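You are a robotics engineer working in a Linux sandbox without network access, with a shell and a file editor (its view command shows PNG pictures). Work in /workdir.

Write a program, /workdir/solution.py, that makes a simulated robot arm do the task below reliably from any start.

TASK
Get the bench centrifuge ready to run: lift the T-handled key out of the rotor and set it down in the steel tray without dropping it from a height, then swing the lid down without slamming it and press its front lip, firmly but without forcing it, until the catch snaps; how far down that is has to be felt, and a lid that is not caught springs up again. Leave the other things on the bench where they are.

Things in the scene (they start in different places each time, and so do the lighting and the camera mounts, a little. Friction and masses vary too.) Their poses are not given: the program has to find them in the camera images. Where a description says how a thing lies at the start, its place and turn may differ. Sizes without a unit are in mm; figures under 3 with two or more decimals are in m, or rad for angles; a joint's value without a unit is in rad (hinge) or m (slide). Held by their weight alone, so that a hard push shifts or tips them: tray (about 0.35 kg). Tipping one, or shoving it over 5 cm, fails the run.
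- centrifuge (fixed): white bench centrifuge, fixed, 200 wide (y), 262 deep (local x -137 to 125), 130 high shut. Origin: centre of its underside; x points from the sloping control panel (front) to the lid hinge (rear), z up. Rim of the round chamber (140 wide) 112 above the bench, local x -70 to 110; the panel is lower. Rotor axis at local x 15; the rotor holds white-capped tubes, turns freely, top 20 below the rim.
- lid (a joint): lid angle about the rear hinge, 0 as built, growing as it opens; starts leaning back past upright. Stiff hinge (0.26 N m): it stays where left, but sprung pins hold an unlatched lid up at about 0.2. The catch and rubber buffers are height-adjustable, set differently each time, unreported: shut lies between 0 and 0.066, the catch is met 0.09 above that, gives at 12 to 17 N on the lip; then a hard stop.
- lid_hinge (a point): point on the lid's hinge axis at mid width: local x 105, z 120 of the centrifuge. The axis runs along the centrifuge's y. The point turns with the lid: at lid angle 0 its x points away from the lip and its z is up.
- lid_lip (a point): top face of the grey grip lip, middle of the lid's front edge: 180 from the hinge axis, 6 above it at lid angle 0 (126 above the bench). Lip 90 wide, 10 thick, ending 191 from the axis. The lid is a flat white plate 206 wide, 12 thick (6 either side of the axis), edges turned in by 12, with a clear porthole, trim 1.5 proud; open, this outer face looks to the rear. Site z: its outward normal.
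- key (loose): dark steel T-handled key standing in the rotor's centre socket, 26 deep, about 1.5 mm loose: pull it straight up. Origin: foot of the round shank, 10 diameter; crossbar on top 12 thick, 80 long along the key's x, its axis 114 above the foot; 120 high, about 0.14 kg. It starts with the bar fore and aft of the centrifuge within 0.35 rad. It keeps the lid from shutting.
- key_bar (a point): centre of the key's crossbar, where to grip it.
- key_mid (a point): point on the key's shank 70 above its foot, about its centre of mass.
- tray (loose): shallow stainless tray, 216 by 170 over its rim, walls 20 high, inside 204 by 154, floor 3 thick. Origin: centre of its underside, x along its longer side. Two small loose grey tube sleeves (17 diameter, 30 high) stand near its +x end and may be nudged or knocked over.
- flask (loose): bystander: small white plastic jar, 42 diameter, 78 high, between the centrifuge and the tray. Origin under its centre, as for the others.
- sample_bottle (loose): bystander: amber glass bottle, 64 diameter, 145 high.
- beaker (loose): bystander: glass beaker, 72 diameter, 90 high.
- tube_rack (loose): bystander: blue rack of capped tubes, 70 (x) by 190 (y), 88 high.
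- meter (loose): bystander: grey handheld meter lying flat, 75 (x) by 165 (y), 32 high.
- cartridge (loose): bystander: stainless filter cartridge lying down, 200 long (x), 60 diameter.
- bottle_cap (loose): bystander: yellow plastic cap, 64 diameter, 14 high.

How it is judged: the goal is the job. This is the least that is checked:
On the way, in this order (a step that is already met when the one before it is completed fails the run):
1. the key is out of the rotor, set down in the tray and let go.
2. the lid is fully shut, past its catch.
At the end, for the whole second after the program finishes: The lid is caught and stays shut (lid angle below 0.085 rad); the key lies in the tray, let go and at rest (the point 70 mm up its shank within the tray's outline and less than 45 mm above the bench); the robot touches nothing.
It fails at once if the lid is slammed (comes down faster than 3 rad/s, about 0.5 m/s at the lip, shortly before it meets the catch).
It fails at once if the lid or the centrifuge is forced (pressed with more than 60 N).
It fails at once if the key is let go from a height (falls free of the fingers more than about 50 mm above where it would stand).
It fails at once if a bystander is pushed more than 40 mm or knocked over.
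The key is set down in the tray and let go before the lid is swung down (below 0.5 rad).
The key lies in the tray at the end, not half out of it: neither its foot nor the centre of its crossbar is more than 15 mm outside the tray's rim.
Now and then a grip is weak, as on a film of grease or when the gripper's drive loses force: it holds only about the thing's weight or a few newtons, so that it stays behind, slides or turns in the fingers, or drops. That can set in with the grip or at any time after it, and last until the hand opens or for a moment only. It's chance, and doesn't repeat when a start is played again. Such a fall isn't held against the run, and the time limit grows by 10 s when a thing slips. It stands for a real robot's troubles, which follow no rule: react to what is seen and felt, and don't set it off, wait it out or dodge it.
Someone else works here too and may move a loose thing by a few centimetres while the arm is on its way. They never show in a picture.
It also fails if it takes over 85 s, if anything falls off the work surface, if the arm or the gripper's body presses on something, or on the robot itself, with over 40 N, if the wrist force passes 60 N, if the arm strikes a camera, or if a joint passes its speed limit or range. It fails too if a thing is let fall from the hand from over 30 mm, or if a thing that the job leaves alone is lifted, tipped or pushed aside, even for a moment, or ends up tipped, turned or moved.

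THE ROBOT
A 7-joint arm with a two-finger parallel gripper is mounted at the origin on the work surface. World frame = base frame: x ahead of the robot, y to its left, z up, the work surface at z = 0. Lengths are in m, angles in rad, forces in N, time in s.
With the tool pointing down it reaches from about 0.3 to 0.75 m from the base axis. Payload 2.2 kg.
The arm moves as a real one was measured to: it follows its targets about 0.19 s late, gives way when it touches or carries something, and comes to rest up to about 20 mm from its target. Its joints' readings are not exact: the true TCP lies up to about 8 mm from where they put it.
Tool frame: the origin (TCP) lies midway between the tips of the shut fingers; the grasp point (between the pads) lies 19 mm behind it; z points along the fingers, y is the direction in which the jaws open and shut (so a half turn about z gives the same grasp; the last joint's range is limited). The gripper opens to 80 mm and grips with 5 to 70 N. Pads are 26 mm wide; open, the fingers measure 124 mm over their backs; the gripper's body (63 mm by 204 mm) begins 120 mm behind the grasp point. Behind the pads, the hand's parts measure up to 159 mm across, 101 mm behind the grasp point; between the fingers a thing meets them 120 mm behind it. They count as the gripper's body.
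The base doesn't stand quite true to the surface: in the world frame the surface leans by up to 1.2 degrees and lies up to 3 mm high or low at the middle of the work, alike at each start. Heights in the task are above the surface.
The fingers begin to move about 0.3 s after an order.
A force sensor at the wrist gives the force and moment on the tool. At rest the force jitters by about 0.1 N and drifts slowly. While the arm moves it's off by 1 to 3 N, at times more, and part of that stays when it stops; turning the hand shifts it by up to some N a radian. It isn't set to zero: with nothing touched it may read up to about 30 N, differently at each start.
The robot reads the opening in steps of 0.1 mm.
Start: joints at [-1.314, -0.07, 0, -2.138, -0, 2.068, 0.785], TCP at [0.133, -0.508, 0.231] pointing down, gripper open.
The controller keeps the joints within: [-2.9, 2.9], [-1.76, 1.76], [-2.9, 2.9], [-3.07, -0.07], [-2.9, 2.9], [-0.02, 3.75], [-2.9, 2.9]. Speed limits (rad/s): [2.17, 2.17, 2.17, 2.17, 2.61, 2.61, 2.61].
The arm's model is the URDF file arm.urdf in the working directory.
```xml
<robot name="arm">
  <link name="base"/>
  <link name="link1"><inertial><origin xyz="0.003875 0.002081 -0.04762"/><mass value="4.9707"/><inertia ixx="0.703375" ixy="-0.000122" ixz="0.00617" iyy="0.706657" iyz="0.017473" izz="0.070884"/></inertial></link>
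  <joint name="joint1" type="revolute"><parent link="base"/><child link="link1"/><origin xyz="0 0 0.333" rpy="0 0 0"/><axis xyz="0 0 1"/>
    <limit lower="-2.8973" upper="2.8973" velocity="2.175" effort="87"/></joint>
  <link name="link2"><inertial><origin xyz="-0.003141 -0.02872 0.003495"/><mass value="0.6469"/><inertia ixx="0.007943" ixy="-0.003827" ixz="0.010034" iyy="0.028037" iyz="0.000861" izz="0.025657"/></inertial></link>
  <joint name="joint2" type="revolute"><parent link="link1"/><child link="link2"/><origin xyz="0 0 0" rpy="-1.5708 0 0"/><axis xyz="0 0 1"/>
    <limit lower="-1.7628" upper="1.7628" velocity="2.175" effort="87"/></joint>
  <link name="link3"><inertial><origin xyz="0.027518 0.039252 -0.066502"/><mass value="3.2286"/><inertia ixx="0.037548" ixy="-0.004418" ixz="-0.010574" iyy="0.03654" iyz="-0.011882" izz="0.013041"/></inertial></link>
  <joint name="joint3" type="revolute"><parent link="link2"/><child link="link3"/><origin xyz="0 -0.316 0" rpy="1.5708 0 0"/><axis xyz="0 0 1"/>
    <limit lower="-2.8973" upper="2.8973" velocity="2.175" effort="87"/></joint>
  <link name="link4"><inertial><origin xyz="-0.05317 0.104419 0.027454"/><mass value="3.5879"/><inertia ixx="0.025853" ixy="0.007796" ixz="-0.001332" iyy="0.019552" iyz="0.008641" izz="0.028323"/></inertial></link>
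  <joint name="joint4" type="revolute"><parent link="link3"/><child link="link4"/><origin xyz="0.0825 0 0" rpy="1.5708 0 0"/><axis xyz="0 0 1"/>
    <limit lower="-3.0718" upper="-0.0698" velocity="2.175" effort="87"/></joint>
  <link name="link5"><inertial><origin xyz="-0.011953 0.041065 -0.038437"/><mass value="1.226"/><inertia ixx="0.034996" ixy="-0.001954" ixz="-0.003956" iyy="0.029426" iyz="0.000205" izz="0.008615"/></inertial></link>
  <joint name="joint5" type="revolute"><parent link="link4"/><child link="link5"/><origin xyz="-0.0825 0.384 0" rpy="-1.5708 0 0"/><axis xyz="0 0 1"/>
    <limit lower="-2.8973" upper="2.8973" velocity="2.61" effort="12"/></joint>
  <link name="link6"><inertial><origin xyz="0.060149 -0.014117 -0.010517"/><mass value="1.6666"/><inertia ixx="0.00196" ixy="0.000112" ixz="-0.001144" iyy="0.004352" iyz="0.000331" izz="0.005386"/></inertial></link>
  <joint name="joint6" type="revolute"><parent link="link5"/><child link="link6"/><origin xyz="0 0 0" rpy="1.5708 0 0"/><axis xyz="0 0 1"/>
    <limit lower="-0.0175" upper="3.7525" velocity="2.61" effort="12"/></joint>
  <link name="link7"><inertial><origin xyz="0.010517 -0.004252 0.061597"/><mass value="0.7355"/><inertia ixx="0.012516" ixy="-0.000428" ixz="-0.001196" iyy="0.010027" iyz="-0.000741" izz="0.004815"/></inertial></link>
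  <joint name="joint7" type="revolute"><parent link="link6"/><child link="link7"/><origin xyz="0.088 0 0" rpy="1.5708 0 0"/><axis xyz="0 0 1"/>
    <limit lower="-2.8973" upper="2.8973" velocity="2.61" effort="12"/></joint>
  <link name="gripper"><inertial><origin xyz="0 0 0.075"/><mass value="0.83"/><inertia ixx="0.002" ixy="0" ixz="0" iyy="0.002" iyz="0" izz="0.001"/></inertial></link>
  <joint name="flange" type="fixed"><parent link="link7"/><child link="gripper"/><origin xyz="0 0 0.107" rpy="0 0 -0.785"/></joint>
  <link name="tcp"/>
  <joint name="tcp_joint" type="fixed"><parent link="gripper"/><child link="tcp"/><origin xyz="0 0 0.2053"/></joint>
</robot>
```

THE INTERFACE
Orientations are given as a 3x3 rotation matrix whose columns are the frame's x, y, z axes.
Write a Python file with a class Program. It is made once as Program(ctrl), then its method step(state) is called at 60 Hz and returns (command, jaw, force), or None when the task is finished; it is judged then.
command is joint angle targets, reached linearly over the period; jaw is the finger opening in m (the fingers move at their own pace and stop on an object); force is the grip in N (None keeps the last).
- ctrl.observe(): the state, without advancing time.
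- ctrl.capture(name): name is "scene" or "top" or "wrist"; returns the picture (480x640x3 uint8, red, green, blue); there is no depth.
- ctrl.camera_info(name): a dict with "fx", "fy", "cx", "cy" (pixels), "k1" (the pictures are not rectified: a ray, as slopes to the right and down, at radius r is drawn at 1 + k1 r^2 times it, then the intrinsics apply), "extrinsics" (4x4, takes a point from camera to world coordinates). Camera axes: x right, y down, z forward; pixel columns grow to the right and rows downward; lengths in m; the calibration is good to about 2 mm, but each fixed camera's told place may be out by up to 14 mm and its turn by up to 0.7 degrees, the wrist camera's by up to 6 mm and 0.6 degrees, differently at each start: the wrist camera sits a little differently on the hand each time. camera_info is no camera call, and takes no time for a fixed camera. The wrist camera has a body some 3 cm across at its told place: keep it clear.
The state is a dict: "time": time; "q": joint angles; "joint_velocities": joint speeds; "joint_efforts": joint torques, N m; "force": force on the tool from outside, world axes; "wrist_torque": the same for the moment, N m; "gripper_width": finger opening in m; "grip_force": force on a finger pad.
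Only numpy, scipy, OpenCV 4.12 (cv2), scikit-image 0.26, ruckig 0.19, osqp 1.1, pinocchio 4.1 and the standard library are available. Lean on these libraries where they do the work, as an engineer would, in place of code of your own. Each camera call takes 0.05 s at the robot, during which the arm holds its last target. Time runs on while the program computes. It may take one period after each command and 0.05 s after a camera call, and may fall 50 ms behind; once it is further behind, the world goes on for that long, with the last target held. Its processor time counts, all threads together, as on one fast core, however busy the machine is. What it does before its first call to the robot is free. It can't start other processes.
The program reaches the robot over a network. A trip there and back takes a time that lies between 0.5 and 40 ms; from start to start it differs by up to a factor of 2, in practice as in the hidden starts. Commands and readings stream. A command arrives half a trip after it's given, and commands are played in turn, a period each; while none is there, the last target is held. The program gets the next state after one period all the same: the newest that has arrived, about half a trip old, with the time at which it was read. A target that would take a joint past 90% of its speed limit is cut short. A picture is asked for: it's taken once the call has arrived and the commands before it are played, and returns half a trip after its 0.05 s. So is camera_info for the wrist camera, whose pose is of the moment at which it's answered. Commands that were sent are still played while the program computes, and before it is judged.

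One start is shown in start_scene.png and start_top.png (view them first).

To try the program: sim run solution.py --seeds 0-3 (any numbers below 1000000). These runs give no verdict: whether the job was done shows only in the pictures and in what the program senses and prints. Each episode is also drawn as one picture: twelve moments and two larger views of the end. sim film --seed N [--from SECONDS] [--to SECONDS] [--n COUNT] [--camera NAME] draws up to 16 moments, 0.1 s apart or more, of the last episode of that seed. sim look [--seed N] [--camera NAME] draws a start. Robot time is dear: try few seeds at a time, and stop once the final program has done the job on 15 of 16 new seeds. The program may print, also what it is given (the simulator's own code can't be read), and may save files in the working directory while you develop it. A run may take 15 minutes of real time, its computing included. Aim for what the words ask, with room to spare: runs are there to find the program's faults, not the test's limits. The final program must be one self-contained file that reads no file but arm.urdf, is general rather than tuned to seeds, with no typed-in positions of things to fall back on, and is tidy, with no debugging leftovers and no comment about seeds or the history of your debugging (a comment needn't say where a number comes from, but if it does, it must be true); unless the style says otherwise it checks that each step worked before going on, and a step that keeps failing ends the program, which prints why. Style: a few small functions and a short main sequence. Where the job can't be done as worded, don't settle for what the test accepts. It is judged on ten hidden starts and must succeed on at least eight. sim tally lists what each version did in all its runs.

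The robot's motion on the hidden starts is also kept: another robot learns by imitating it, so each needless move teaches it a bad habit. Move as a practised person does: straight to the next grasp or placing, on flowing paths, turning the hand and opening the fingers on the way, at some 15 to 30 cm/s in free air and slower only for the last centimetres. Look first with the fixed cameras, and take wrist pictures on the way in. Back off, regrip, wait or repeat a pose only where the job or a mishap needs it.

View /workdir/start_scene.png

View /workdir/start_top.png

```bash
cd /workdir; ls -la; sim --help; sim run --help; sim look --help; sim film --help; nproc; cat arm.urdf | head -5
```

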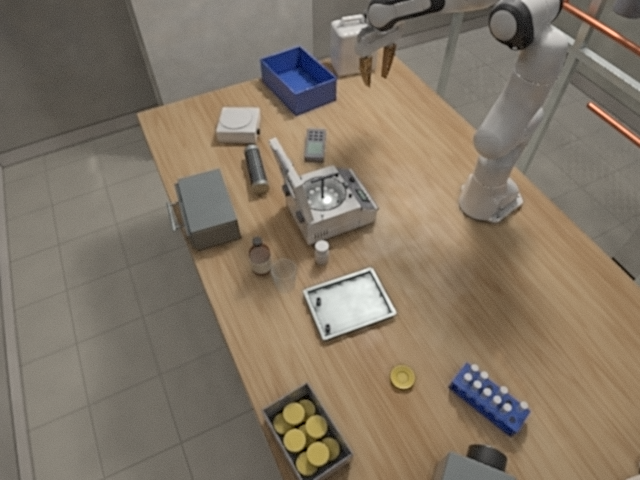

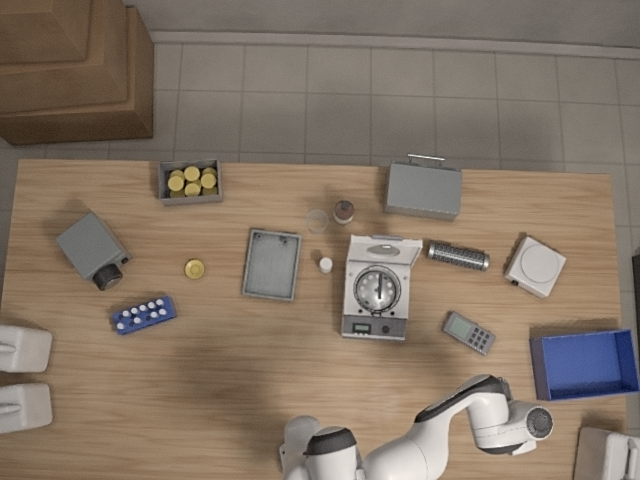

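```text
total 820
drwxr-xr-x  3 agent agent   4096 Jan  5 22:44 .
drwxr-xr-x 23 root  root    4096 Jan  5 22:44 ..
-rw-r--r--  1 agent agent   3568 Jan  1  1970 arm.urdf
drwxr-xr-x  2 agent agent   4096 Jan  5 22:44 pics
-rw-r--r--  1 agent agent 422445 Jan  1  1970 start_scene.png
-rw-r--r--  1 agent agent 394053 Jan  1  1970 start_top.png
usage: sim [-h] {run,look,film,tally} ...

positional arguments:
  {run,look,film,tally}

options:
  -h, --help            show this help message and exit
usage: sim run [-h] [--seeds SEEDS] [--film] program

positional arguments:
  program

options:
  -h, --help     show this help message and exit
  --seeds SEEDS
  --film
usage: sim look [-h] [--seed SEED] [--camera CAMERA]

options:
  -h, --help       show this help message and exit
  --seed SEED
  --camera CAMERA
usage: sim film [-h] [--seed SEED] [--from START] [--to STOP] [--n N]
                [--camera CAMERA]

options:
  -h, --help       show this help message and exit
  --seed SEED
  --from START
  --to STOP
  --n N
  --camera CAMERA
4
<robot name="arm">
  <link name="base"/>
  <link name="link1"><inertial><origin xyz="0.003875 0.002081 -0.04762"/><mass value="4.9707"/><inertia ixx="0.703375" ixy="-0.000122" ixz="0.00617" iyy="0.706657" iyz="0.017473" izz="0.070884"/></inertial></link>
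  <joint name="joint1" type="revolute"><parent link="base"/><child link="link1"/><origin xyz="0 0 0.333" rpy="0 0 0"/><axis xyz="0 0 1"/>
    <limit lower="-2.8973" upper="2.8973" velocity="2.175" effort="87"/></joint>
```

```bash
cd /workdir; ls pics; sim tally; mkdir -p d; cat > cap.py <<'E'
import numpy as np, cv2, pickle, os, time
class Program:
    def __init__(s, ctrl): s.c=ctrl
    def step(s, st):
        d={'st':st}
        for n in ('scene','top','wrist'):
            d[n]=(s.c.capture(n), s.c.camera_info(n))
        k=str(abs(hash(d['top'][0].tobytes()))%10**8)
        pickle.dump(d,open(f'd/cap_{k}.pkl','wb'))
        print(k, st, [d[n][1] for n in ('scene','top','wrist')])
        return None
E
time sim run cap.py --seeds 0-1; ls d pics
```

```text
no runs yet
seed 0: ran (1.46 s)
  peaks (forces smoothed over 0.04 s; joint_speed as a share of its limit): {'wrist_N': 0.07, 'joint_speed': 0.0}
  printed:
    204234 {'time': 0.0, 'q': array([-1.31401592e+00, -6.93547028e-02,  3.03809297e-05, -2.14658582e+00,
           -8.32331770e-08,  2.06737284e+00,  7.85030074e-01]), 'joint_velocities': array([-0.0007949 ,  0.00045287, -0.00084215,  0.0002997 ,  0.00056391,
            0.00098611, -0.00014944]), 'joint_efforts': array([  0.09752021, -28.78863802,   0.04498022,  23.89742872,
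             0.56422374,   2.76007554,   0.04553831]), 'force': array([  4.99181587,   9.55890472, -16.0089089 ]), 'wrist_torque': array([ 0.3147063 , -0.01147257,  0.08931287]), 'grip_force': 0.0, 'gripper_width': 0.080497} [{'fx': 455.10868933896796, 'fy': 455.10868933896796, 'cx': 321.26877160236916, 'cy': 236.0073091522299, 'k1': -0.06884994963254923, 'extrinsics': array([[-0.89152319,  0.35828946, -0.27715532,  0.92642403],
           [ 0.4528345 ,  0.72019039, -0.52561081,  0.68479458],
           [ 0.01128378, -0.59409971, -0.80431226,  1.20491999],
           [ 0.        ,  0.        ,  0.        ,  1.        ]])}, {'fx': 599.7190693851263, 'fy': 599.7190693851263, 'cx': 309.97713997374564, 'cy': 250.96645535347713, 'k1': -0.08432513908395999, 'extrinsics': array([[-0.0129713 , -0.98144751,  0.19129175,  0.24713415],
           [-0.99989271,  0.01142952, -0.00916105,  0.01128273],
           [ 0.00680471, -0.19139006, -0.98149047,  1.9806128 ],
           [ 0.        ,  0.        ,  0.        ,  1.        ]])}, {'fx': 332.6340635175246, 'fy': 332.6340635175246, 'cx': 323.6210294480307, 'cy': 236.09951364429955, 'k1': -0.02177758229613484, 'extrinsics': array([[-9.67259341e-01, -2.44550392e-01, -6.78562609e-02,
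             1.72883044e-01],
           [-2.53789168e-01,  9.32728041e-01,  2.56143437e-01,
            -5.73173608e-01],
           [ 6.51459415e-04,  2.64978316e-01, -9.64254151e-01,
             4.11957968e-01],
           [ 0.00000000e+00,  0.00000000e+00,  0.00000000e+00,
             1.00000000e+00]])}]
seed 1: ran (1.46 s)
  peaks (forces smoothed over 0.04 s; joint_speed as a share of its limit): {'wrist_N': 0.07, 'joint_speed': 0.0}
  printed:
    14780320 {'time': 0.0, 'q': array([-1.31399673e+00, -6.93371100e-02,  3.60948501e-06, -2.14660493e+00,
            5.33958667e-06,  2.06742361e+00,  7.84992131e-01]), 'joint_velocities': array([-6.85136822e-04,  7.31641855e-04,  5.89975011e-04,  9.49078029e-04,
            6.58137876e-04,  4.16337173e-04,  6.56083873e-05]), 'joint_efforts': array([  0.09934935, -28.77502754,   0.05152327,  23.91363047,
             0.57634779,   2.76530292,   0.04532521]), 'force': array([ 1.41370863, -9.13799784, -4.12879398]), 'wrist_torque': array([ 0.0225688 , -0.01720781,  0.02868403]), 'grip_force': 0.0, 'gripper_width': 0.080497} [{'fx': 455.10868933896796, 'fy': 455.10868933896796, 'cx': 321.26877160236916, 'cy': 236.0073091522299, 'k1': -0.06884994963254923, 'extrinsics': array([[-0.88378806,  0.37564   , -0.27895028,  0.9325885 ],
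           [ 0.46787696,  0.71351951, -0.52151803,  0.66538729],
           [ 0.00313343, -0.59142582, -0.80635332,  1.15900984],
           [ 0.        ,  0.        ,  0.        ,  1.        ]])}, {'fx': 599.7190693851263, 'fy': 599.7190693851263, 'cx': 309.97713997374564, 'cy': 250.96645535347713, 'k1': -0.08432513908395999, 'extrinsics': array([[-3.33260295e-02, -9.79901252e-01,  1.96679718e-01,
             2.19762624e-01],
           [-9.99418228e-01,  3.41012752e-02,  5.55425152e-04,
             2.49806649e-02],
           [-7.25129100e-03, -1.96546786e-01, -9.80467633e-01,
             1.99527574e+00],
           [ 0.00000000e+00,  0.00000000e+00,  0.00000000e+00,
             1.00000000e+00]])}, {'fx': 332.6340635175246, 'fy': 332.6340635175246, 'cx': 323.6210294480307, 'cy': 236.09951364429955, 'k1': -0.02177758229613484, 'extrinsics': array([[-9.67259341e-01, -2.44550392e-01, -6.78562609e-02,
             1.72878745e-01],
           [-2.53789168e-01,  9.32728041e-01,  2.56143437e-01,
            -5.73174502e-01],
           [ 6.51459415e-04,  2.64978316e-01, -9.64254151e-01,
             4.11970803e-01],
           [ 0.00000000e+00,  0.00000000e+00,  0.00000000e+00,
             1.00000000e+00]])}]
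2 run
d:
cap_14780320.pkl
cap_204234.pkl

pics:

real	0m4.510s
user	0m0.025s
sys	0m0.008s
```

```bash
cd /workdir; rm d/*; cat > cap.py <<'E'
import numpy as np, cv2, pickle, os, time
class Program:
    def __init__(s, ctrl): s.c=ctrl
    def step(s, st):
        d={'st':st}
        for n in ('scene','top','wrist'):
            d[n]=(s.c.capture(n), s.c.camera_info(n))
        k=str(abs(hash(d['top'][0].tobytes()))%10**8)
        pickle.dump(d,open(f'd/cap_{k}.pkl','wb'))
        print(k)
        return None
E
sim run cap.py --seeds 0-23 > o.txt; python3 - <<'E'
import re,os
t=open('o.txt').read()
for s,k in re.findall(r'seed (\d+):.*?printed:\s+(\d+)',t,re.S): os.rename(f'd/cap_{k}.pkl',f'd/s{s}.pkl')
import pickle,cv2,numpy as np
for n,box in (('top',(130,400,130,520)),('scene',(100,400,170,500))):
  ims=[pickle.load(open(f'd/s{i}.pkl','rb'))[n][0][box[0]:box[1],box[2]:box[3],::-1] for i in range(24)]
  cv2.imwrite(f'm_{n}.png',np.vstack([np.hstack(ims[i:i+4]) for i in range(0,16,4)]))
cv2.imwrite('w.png',pickle.load(open(f'd/s0.pkl','rb'))['wrist'][0][...,::-1])
E
ls pics; tail -5 o.txt
```

View /workdir/m_top.png

View /workdir/m_scene.png

View /workdir/w.png

```text
seed 23: ran (1.46 s)
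  peaks (forces smoothed over 0.04 s; joint_speed as a share of its limit): {'wrist_N': 0.07, 'joint_speed': 0.0}
  printed:
    26043842
24 run
```

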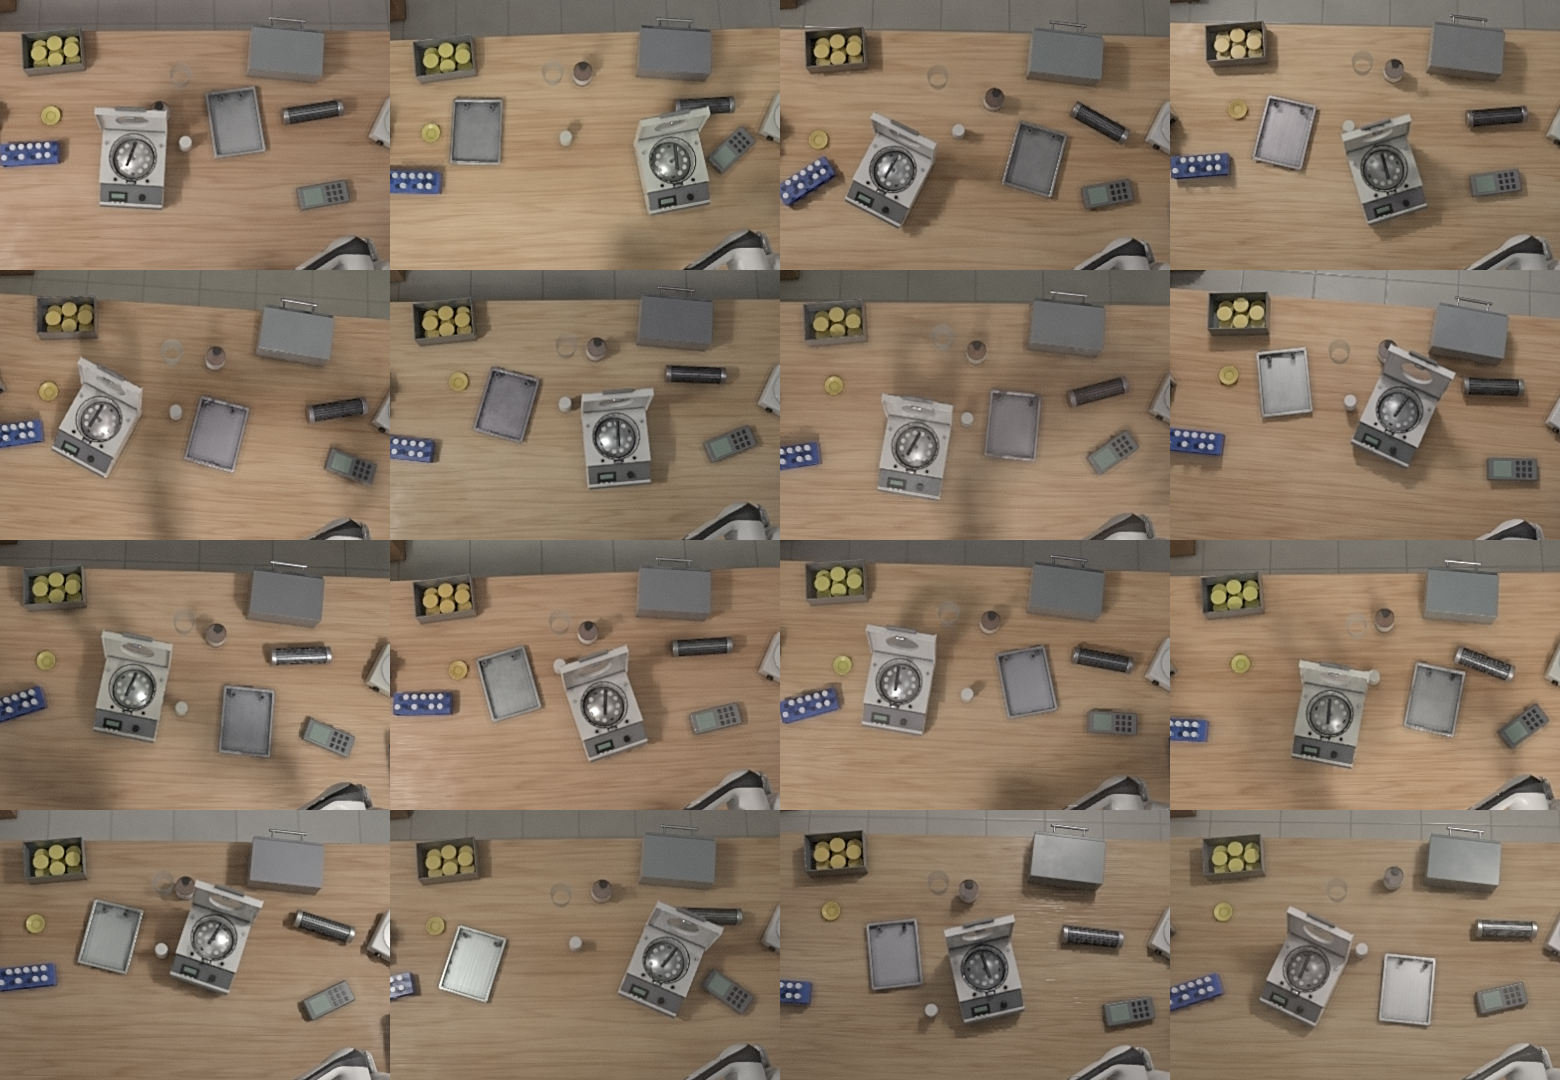

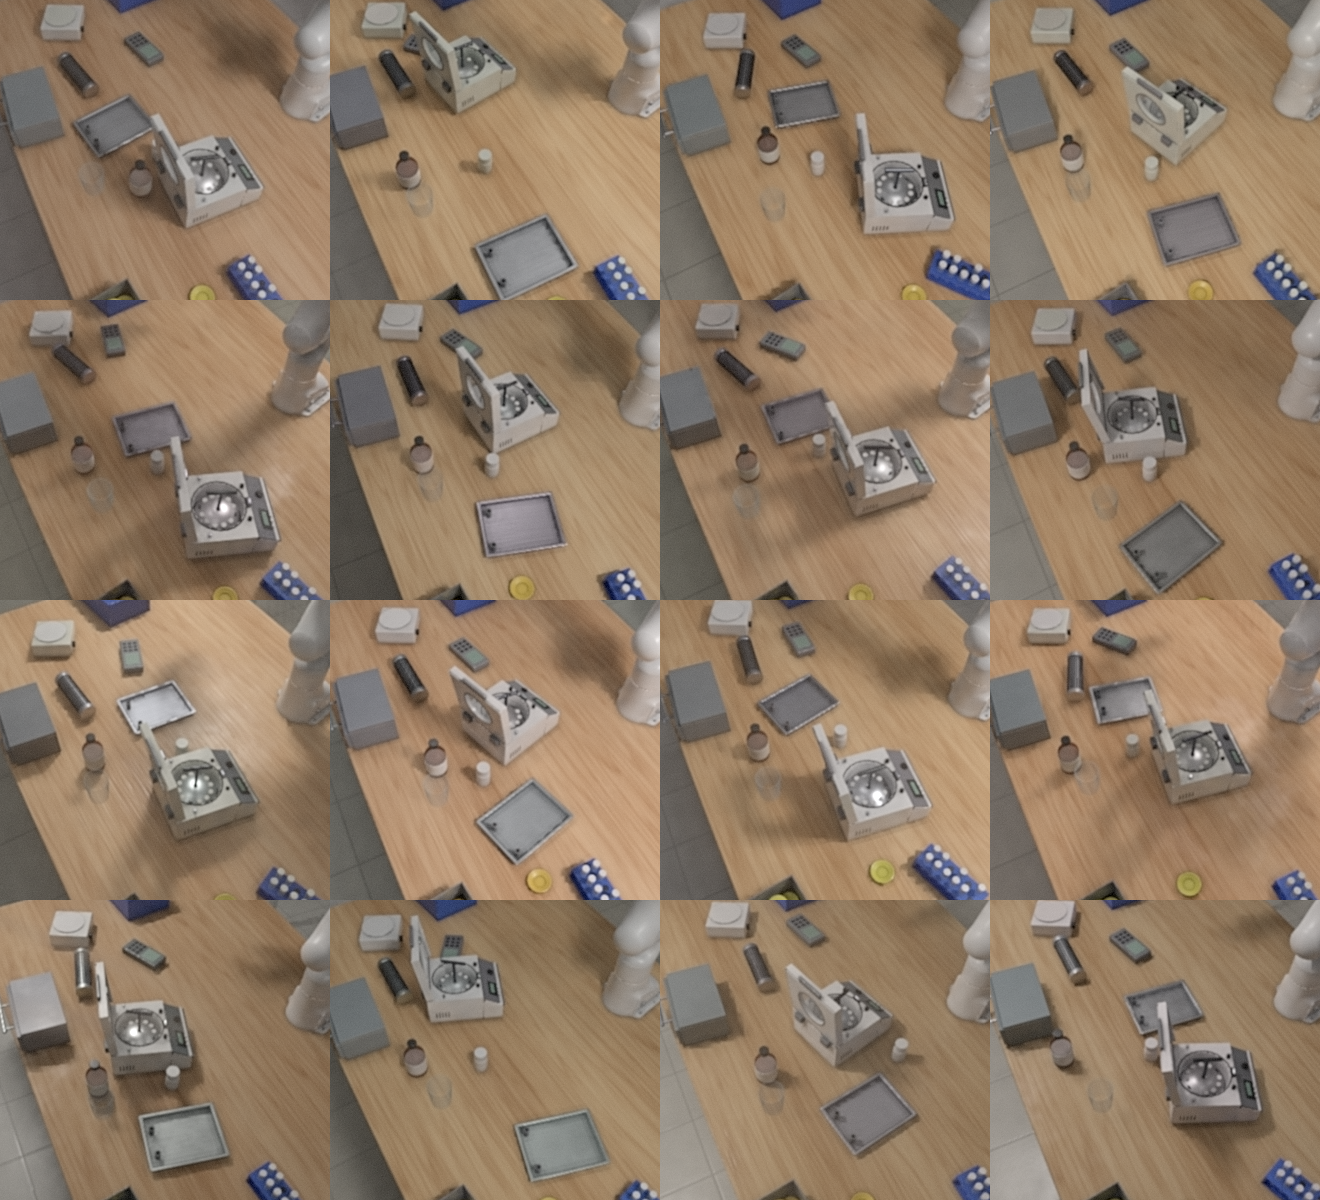

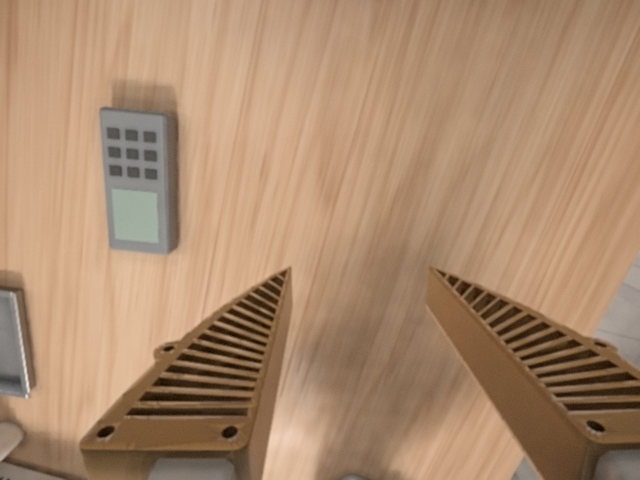

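```bash
cd /workdir; cat > u.py <<'E'
import pickle,cv2,numpy as np, pinocchio as pin
np.set_printoptions(precision=4,suppress=True,linewidth=150)
L=lambda i: pickle.load(open(f'd/s{i}.pkl','rb'))
m=pin.buildModelFromUrdf('arm.urdf'); dd=m.createData()
def fk(q):
    pin.framesForwardKinematics(m,dd,q); return dd.oMf[m.getFrameId('tcp')].homogeneous.copy()
def proj(c,P):
    T=c['extrinsics']; p=(P-T[:3,3])@T[:3,:3]; x=p[...,:2]/p[...,2:]; x=x*(1+c['k1']*(x*x).sum(-1,keepdims=True))
    return x*[c['fx'],c['fy']]+[c['cx'],c['cy']]
E
python3 - <<'E'
from u import *
for i in range(3):
    d=L(i);T=fk(d['st']['q']);print(T);print(np.linalg.inv(T)@d['wrist'][1]['extrinsics'])
    print(proj(d['wrist'][1],np.array([[0,.04,0],[0,-.04,0]])@T[:3,:3].T+T[:3,3]))
z=lambda i,n,x,y:cv2.resize(L(i)[n][0][y-75:y+75,x-75:x+75,::-1],None,fx=4,fy=4,interpolation=cv2.INTER_CUBIC)
cv2.imwrite('z.png',np.vstack([np.hstack([z(0,'top',262,290),z(7,'top',365,265),z(5,'top',355,295)]),np.hstack([z(2,'scene',410,280),z(3,'scene',350,215),z(9,'scene',340,215)])]))
cv2.imwrite('w.png',np.vstack([np.hstack([L(i+j)['wrist'][0][200:,100:,::-1] for i in range(3)]) for j in (0,3,6)]))
E
```

View /workdir/z.png

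View /workdir/w.png

```text
[[ 0.254  -0.9672 -0.0025  0.1324]
 [-0.9672 -0.254   0.0095 -0.504 ]
 [-0.0099 -0.     -1.      0.2267]
 [ 0.      0.      0.      1.    ]]
[[-0.0002 -0.9668 -0.2555  0.0753]
 [ 1.     -0.0004  0.0006 -0.0216]
 [-0.0007 -0.2555  0.9668 -0.186 ]
 [ 0.      0.      0.      1.    ]]
[[426.1389 278.2208]
 [292.762  278.3576]]
[[ 0.254  -0.9672 -0.0025  0.1324]
 [-0.9672 -0.254   0.0095 -0.5041]
 [-0.0098 -0.     -1.      0.2267]
 [ 0.      0.      0.      1.    ]]
[[-0.0002 -0.9668 -0.2555  0.0753]
 [ 1.     -0.0004  0.0006 -0.0216]
 [-0.0007 -0.2555  0.9668 -0.186 ]
 [ 0.      0.      0.      1.    ]]
[[426.1234 278.1924]
 [292.7625 278.333 ]]
[[ 0.254  -0.9672 -0.0025  0.1324]
 [-0.9671 -0.254   0.0095 -0.5041]
 [-0.0098  0.     -1.      0.2267]
 [ 0.      0.      0.      1.    ]]
[[-0.0003 -0.9668 -0.2555  0.0753]
 [ 1.     -0.0004  0.0006 -0.0216]
 [-0.0006 -0.2555  0.9668 -0.1861]
 [ 0.      0.      0.      1.    ]]
[[426.0843 278.1459]
 [292.723  278.2897]]
```

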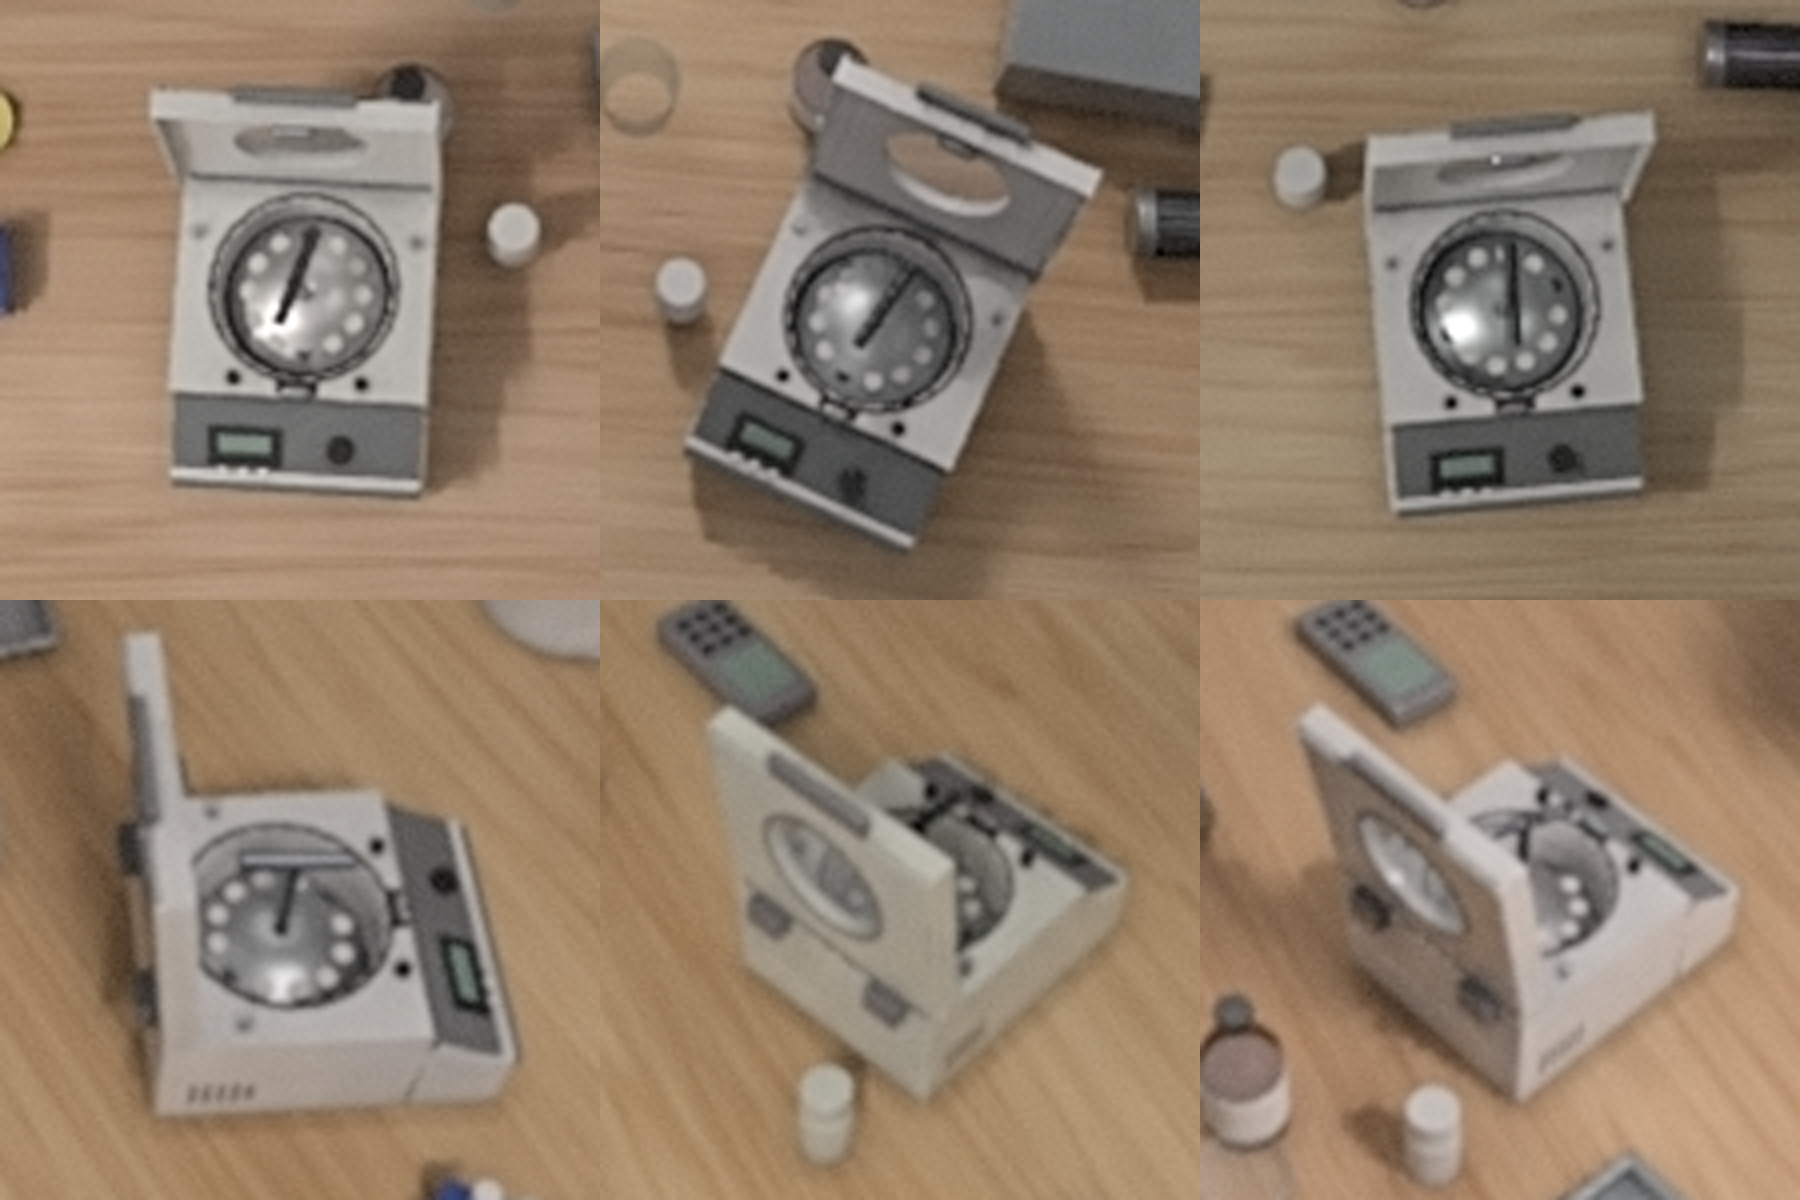

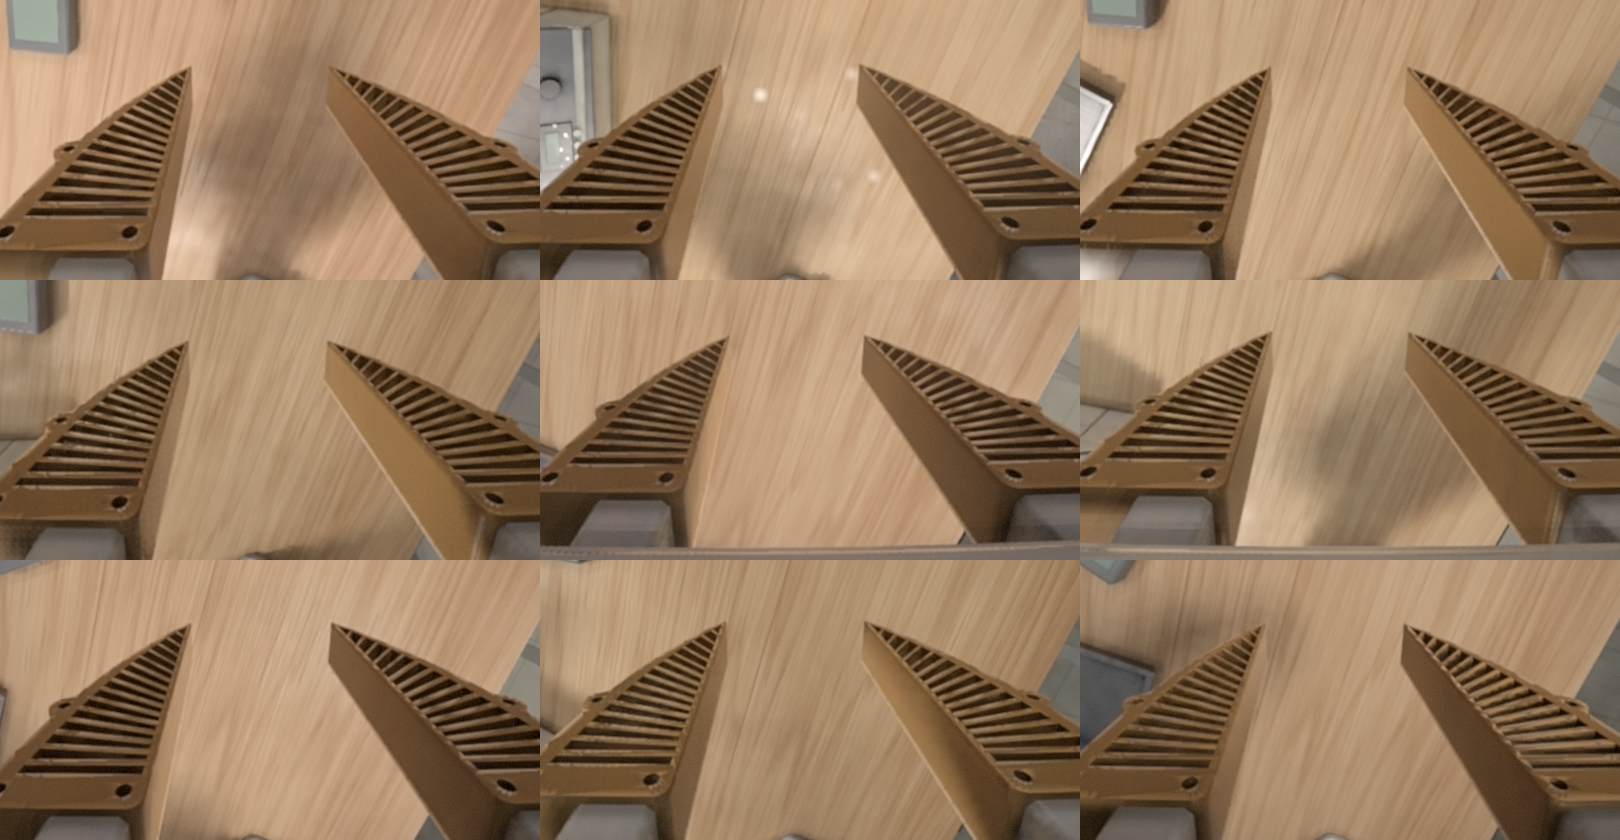

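```bash
cd /workdir; cat > v1.py <<'E'
import numpy as np, cv2
cv2.setNumThreads(1)
def proj(c,P):
    T=c['extrinsics']; p=(P-T[:3,3])@T[:3,:3]; x=p[...,:2]/p[...,2:]; x=x*(1+c['k1']*(x*x).sum(-1,keepdims=True))
    return x*[c['fx'],c['fy']]+[c['cx'],c['cy']]
def plan(img,c,z,lo,hi,res):
    X,Y=np.meshgrid(np.arange(lo[0],hi[0],res),np.arange(lo[1],hi[1],res),indexing='ij')
    P=np.dstack([X,Y,X*0+z]); return cv2.remap(img,proj(c,P).astype('f4'),None,cv2.INTER_LINEAR),P
def cent(x,y):
    r=np.hypot(x-.015,y); v=np.where(x<-.072,.4,1.); v[r<.075]=.4; v[r<.05]=.7
    return v,(abs(y)<.097)&(x>-.135)&(x<.095)
def match(im,P,pat,half,res,yaws):
    g=np.arange(-round(half/res),round(half/res)+1)*res; X,Y=np.meshgrid(g,g,indexing='ij'); best=(-1,)
    for a in yaws:
        v,m=pat(X*np.cos(a)+Y*np.sin(a),-X*np.sin(a)+Y*np.cos(a))
        t=((v-v[m].mean())*m).astype('f4')
        s=cv2.matchTemplate(im,t,cv2.TM_CCOEFF_NORMED); _,mx,_,l=cv2.minMaxLoc(s)
        if mx>best[0]: best=(mx,*P[l[1]+len(g)//2,l[0]+len(g)//2,:2],a)
    return np.array(best)
def findc(img,c):
    im,P=plan(cv2.GaussianBlur(img[...,2],(0,0),.8).astype('f4'),c,.112,(.15,-.6),(.9,.6),.005)
    return match(im,P,cent,.16,.005,np.arange(-.9,.91,.075))
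def tray(x,y):
    d=np.maximum(abs(x)-.108,abs(y)-.085)
    return (d<0)*1.,(abs(d)<.02)
def grey(img):
    f=cv2.GaussianBlur(img,(0,0),.8).astype('f4'); s=(f[...,0]-f[...,2])/(f[...,0]+f[...,2]+10); return -s
def findt(img,c):
    im,P=plan(grey(img),c,.02,(.15,-.6),(.9,.6),.005)
    im=np.clip(1-im/np.median(im),.15,.65)
    return match(im,P,tray,.15,.005,np.arange(-.9,.91,.075))
if __name__=='__main__':
    from u import L; import time
    out=[]
    for i in range(24):
        img,c=L(i)['top'];t=time.time(); a=findc(img,c); b=findt(img,c);print(i,a,b,round(np.hypot(*a[1:3]),3),round(np.hypot(*b[1:3]),3),round(time.time()-t,3))
        im=img[...,::-1].copy()
        for p,box,z in((a,(-.072,.105,.1),.112),(b,(-.108,.108,.085),.02)):
            Q=np.array([[box[0],-box[2]],[box[1],-box[2]],[box[1],box[2]],[box[0],box[2]]])@np.array([[np.cos(p[3]),np.sin(p[3])],[-np.sin(p[3]),np.cos(p[3])]])+p[1:3]
            cv2.polylines(im,[proj(c,np.c_[Q,[z]*4]).round().astype('i4')],True,(0,0,255))
        out.append(im[190:380,160:480])
    cv2.imwrite('m.png',np.vstack([np.hstack(out[i:i+4]) for i in range(0,24,4)]))
E
python3 v1.py
```

View /workdir/m.png

```text
0 [ 0.464  0.485  0.145 -0.075] [ 0.5003  0.625  -0.19    0.15  ] 0.506 0.653 0.045
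1 [ 0.5004  0.445  -0.295   0.15  ] [ 0.4852  0.595   0.345  -0.075 ] 0.534 0.688 0.034
2 [ 0.5478  0.45    0.215  -0.45  ] [ 0.4942  0.52   -0.255  -0.3   ] 0.499 0.579 0.031
3 [ 0.4768  0.425  -0.105   0.375 ] [ 0.4902  0.56    0.23   -0.225 ] 0.438 0.605 0.03
4 [ 0.4128  0.48    0.275  -0.45  ] [ 0.492  0.485 -0.115 -0.225] 0.553 0.498 0.03
5 [ 0.5161  0.435  -0.145   0.075 ] [ 0.4954  0.575   0.205  -0.3   ] 0.459 0.61 0.03
6 [ 0.4421  0.42    0.125  -0.15  ] [ 0.4794  0.52   -0.19   -0.075 ] 0.438 0.554 0.032
7 [ 0.5088  0.555  -0.135  -0.375 ] [0.474 0.645 0.245 0.225] 0.571 0.69 0.03
8 [ 0.4677  0.505   0.13   -0.15  ] [ 0.4744  0.43   -0.245  -0.075 ] 0.521 0.495 0.031
9 [ 0.5085  0.465  -0.1     0.3   ] [0.4918 0.58   0.215  0.225 ] 0.476 0.619 0.029
10 [ 0.4178  0.495   0.195  -0.15  ] [ 0.4965  0.535  -0.225   0.225 ] 0.532 0.58 0.031
11 [ 0.4662  0.405   0.085  -0.225 ] [ 0.49   0.48  -0.265 -0.225] 0.414 0.548 0.03
12 [ 0.4137  0.575  -0.095  -0.375 ] [ 0.4903  0.61    0.24   -0.225 ] 0.583 0.656 0.03
13 [ 0.493  0.51  -0.285 -0.375] [ 0.4522  0.53    0.345  -0.3   ] 0.584 0.632 0.031
14 [ 0.4644  0.455  -0.075   0.225 ] [0.4777 0.52   0.225  0.15  ] 0.461 0.567 0.031
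15 [ 0.5313  0.455   0.17   -0.45  ] [ 0.4759  0.415  -0.165  -0.075 ] 0.486 0.447 0.03
16 [ 0.4361  0.53    0.295  -0.3   ] [ 0.4646  0.51   -0.19   -0.15  ] 0.607 0.544 0.032
17 [ 0.4646  0.45    0.09   -0.45  ] [ 0.5054  0.37   -0.24    0.075 ] 0.459 0.441 0.034
18 [0.2731 0.4    0.085  0.9   ] [0.479 0.625 0.325 0.075] 0.409 0.704 0.034
19 [ 0.457  0.49  -0.28  -0.75 ] [ 0.4963  0.465   0.24   -0.3   ] 0.564 0.523 0.032
20 [ 0.438  0.44  -0.24  -0.15 ] [0.4796 0.475  0.28   0.3   ] 0.501 0.551 0.031
21 [ 0.5045  0.43    0.125  -0.45  ] [ 0.4659  0.635  -0.14   -0.225 ] 0.448 0.65 0.032
22 [ 0.5022  0.45   -0.25   -0.225 ] [0.4542 0.54   0.175  0.225 ] 0.515 0.568 0.034
23 [ 0.496  0.445  0.25  -0.15 ] [ 0.4644  0.485  -0.25   -0.15  ] 0.51 0.546 0.032
```

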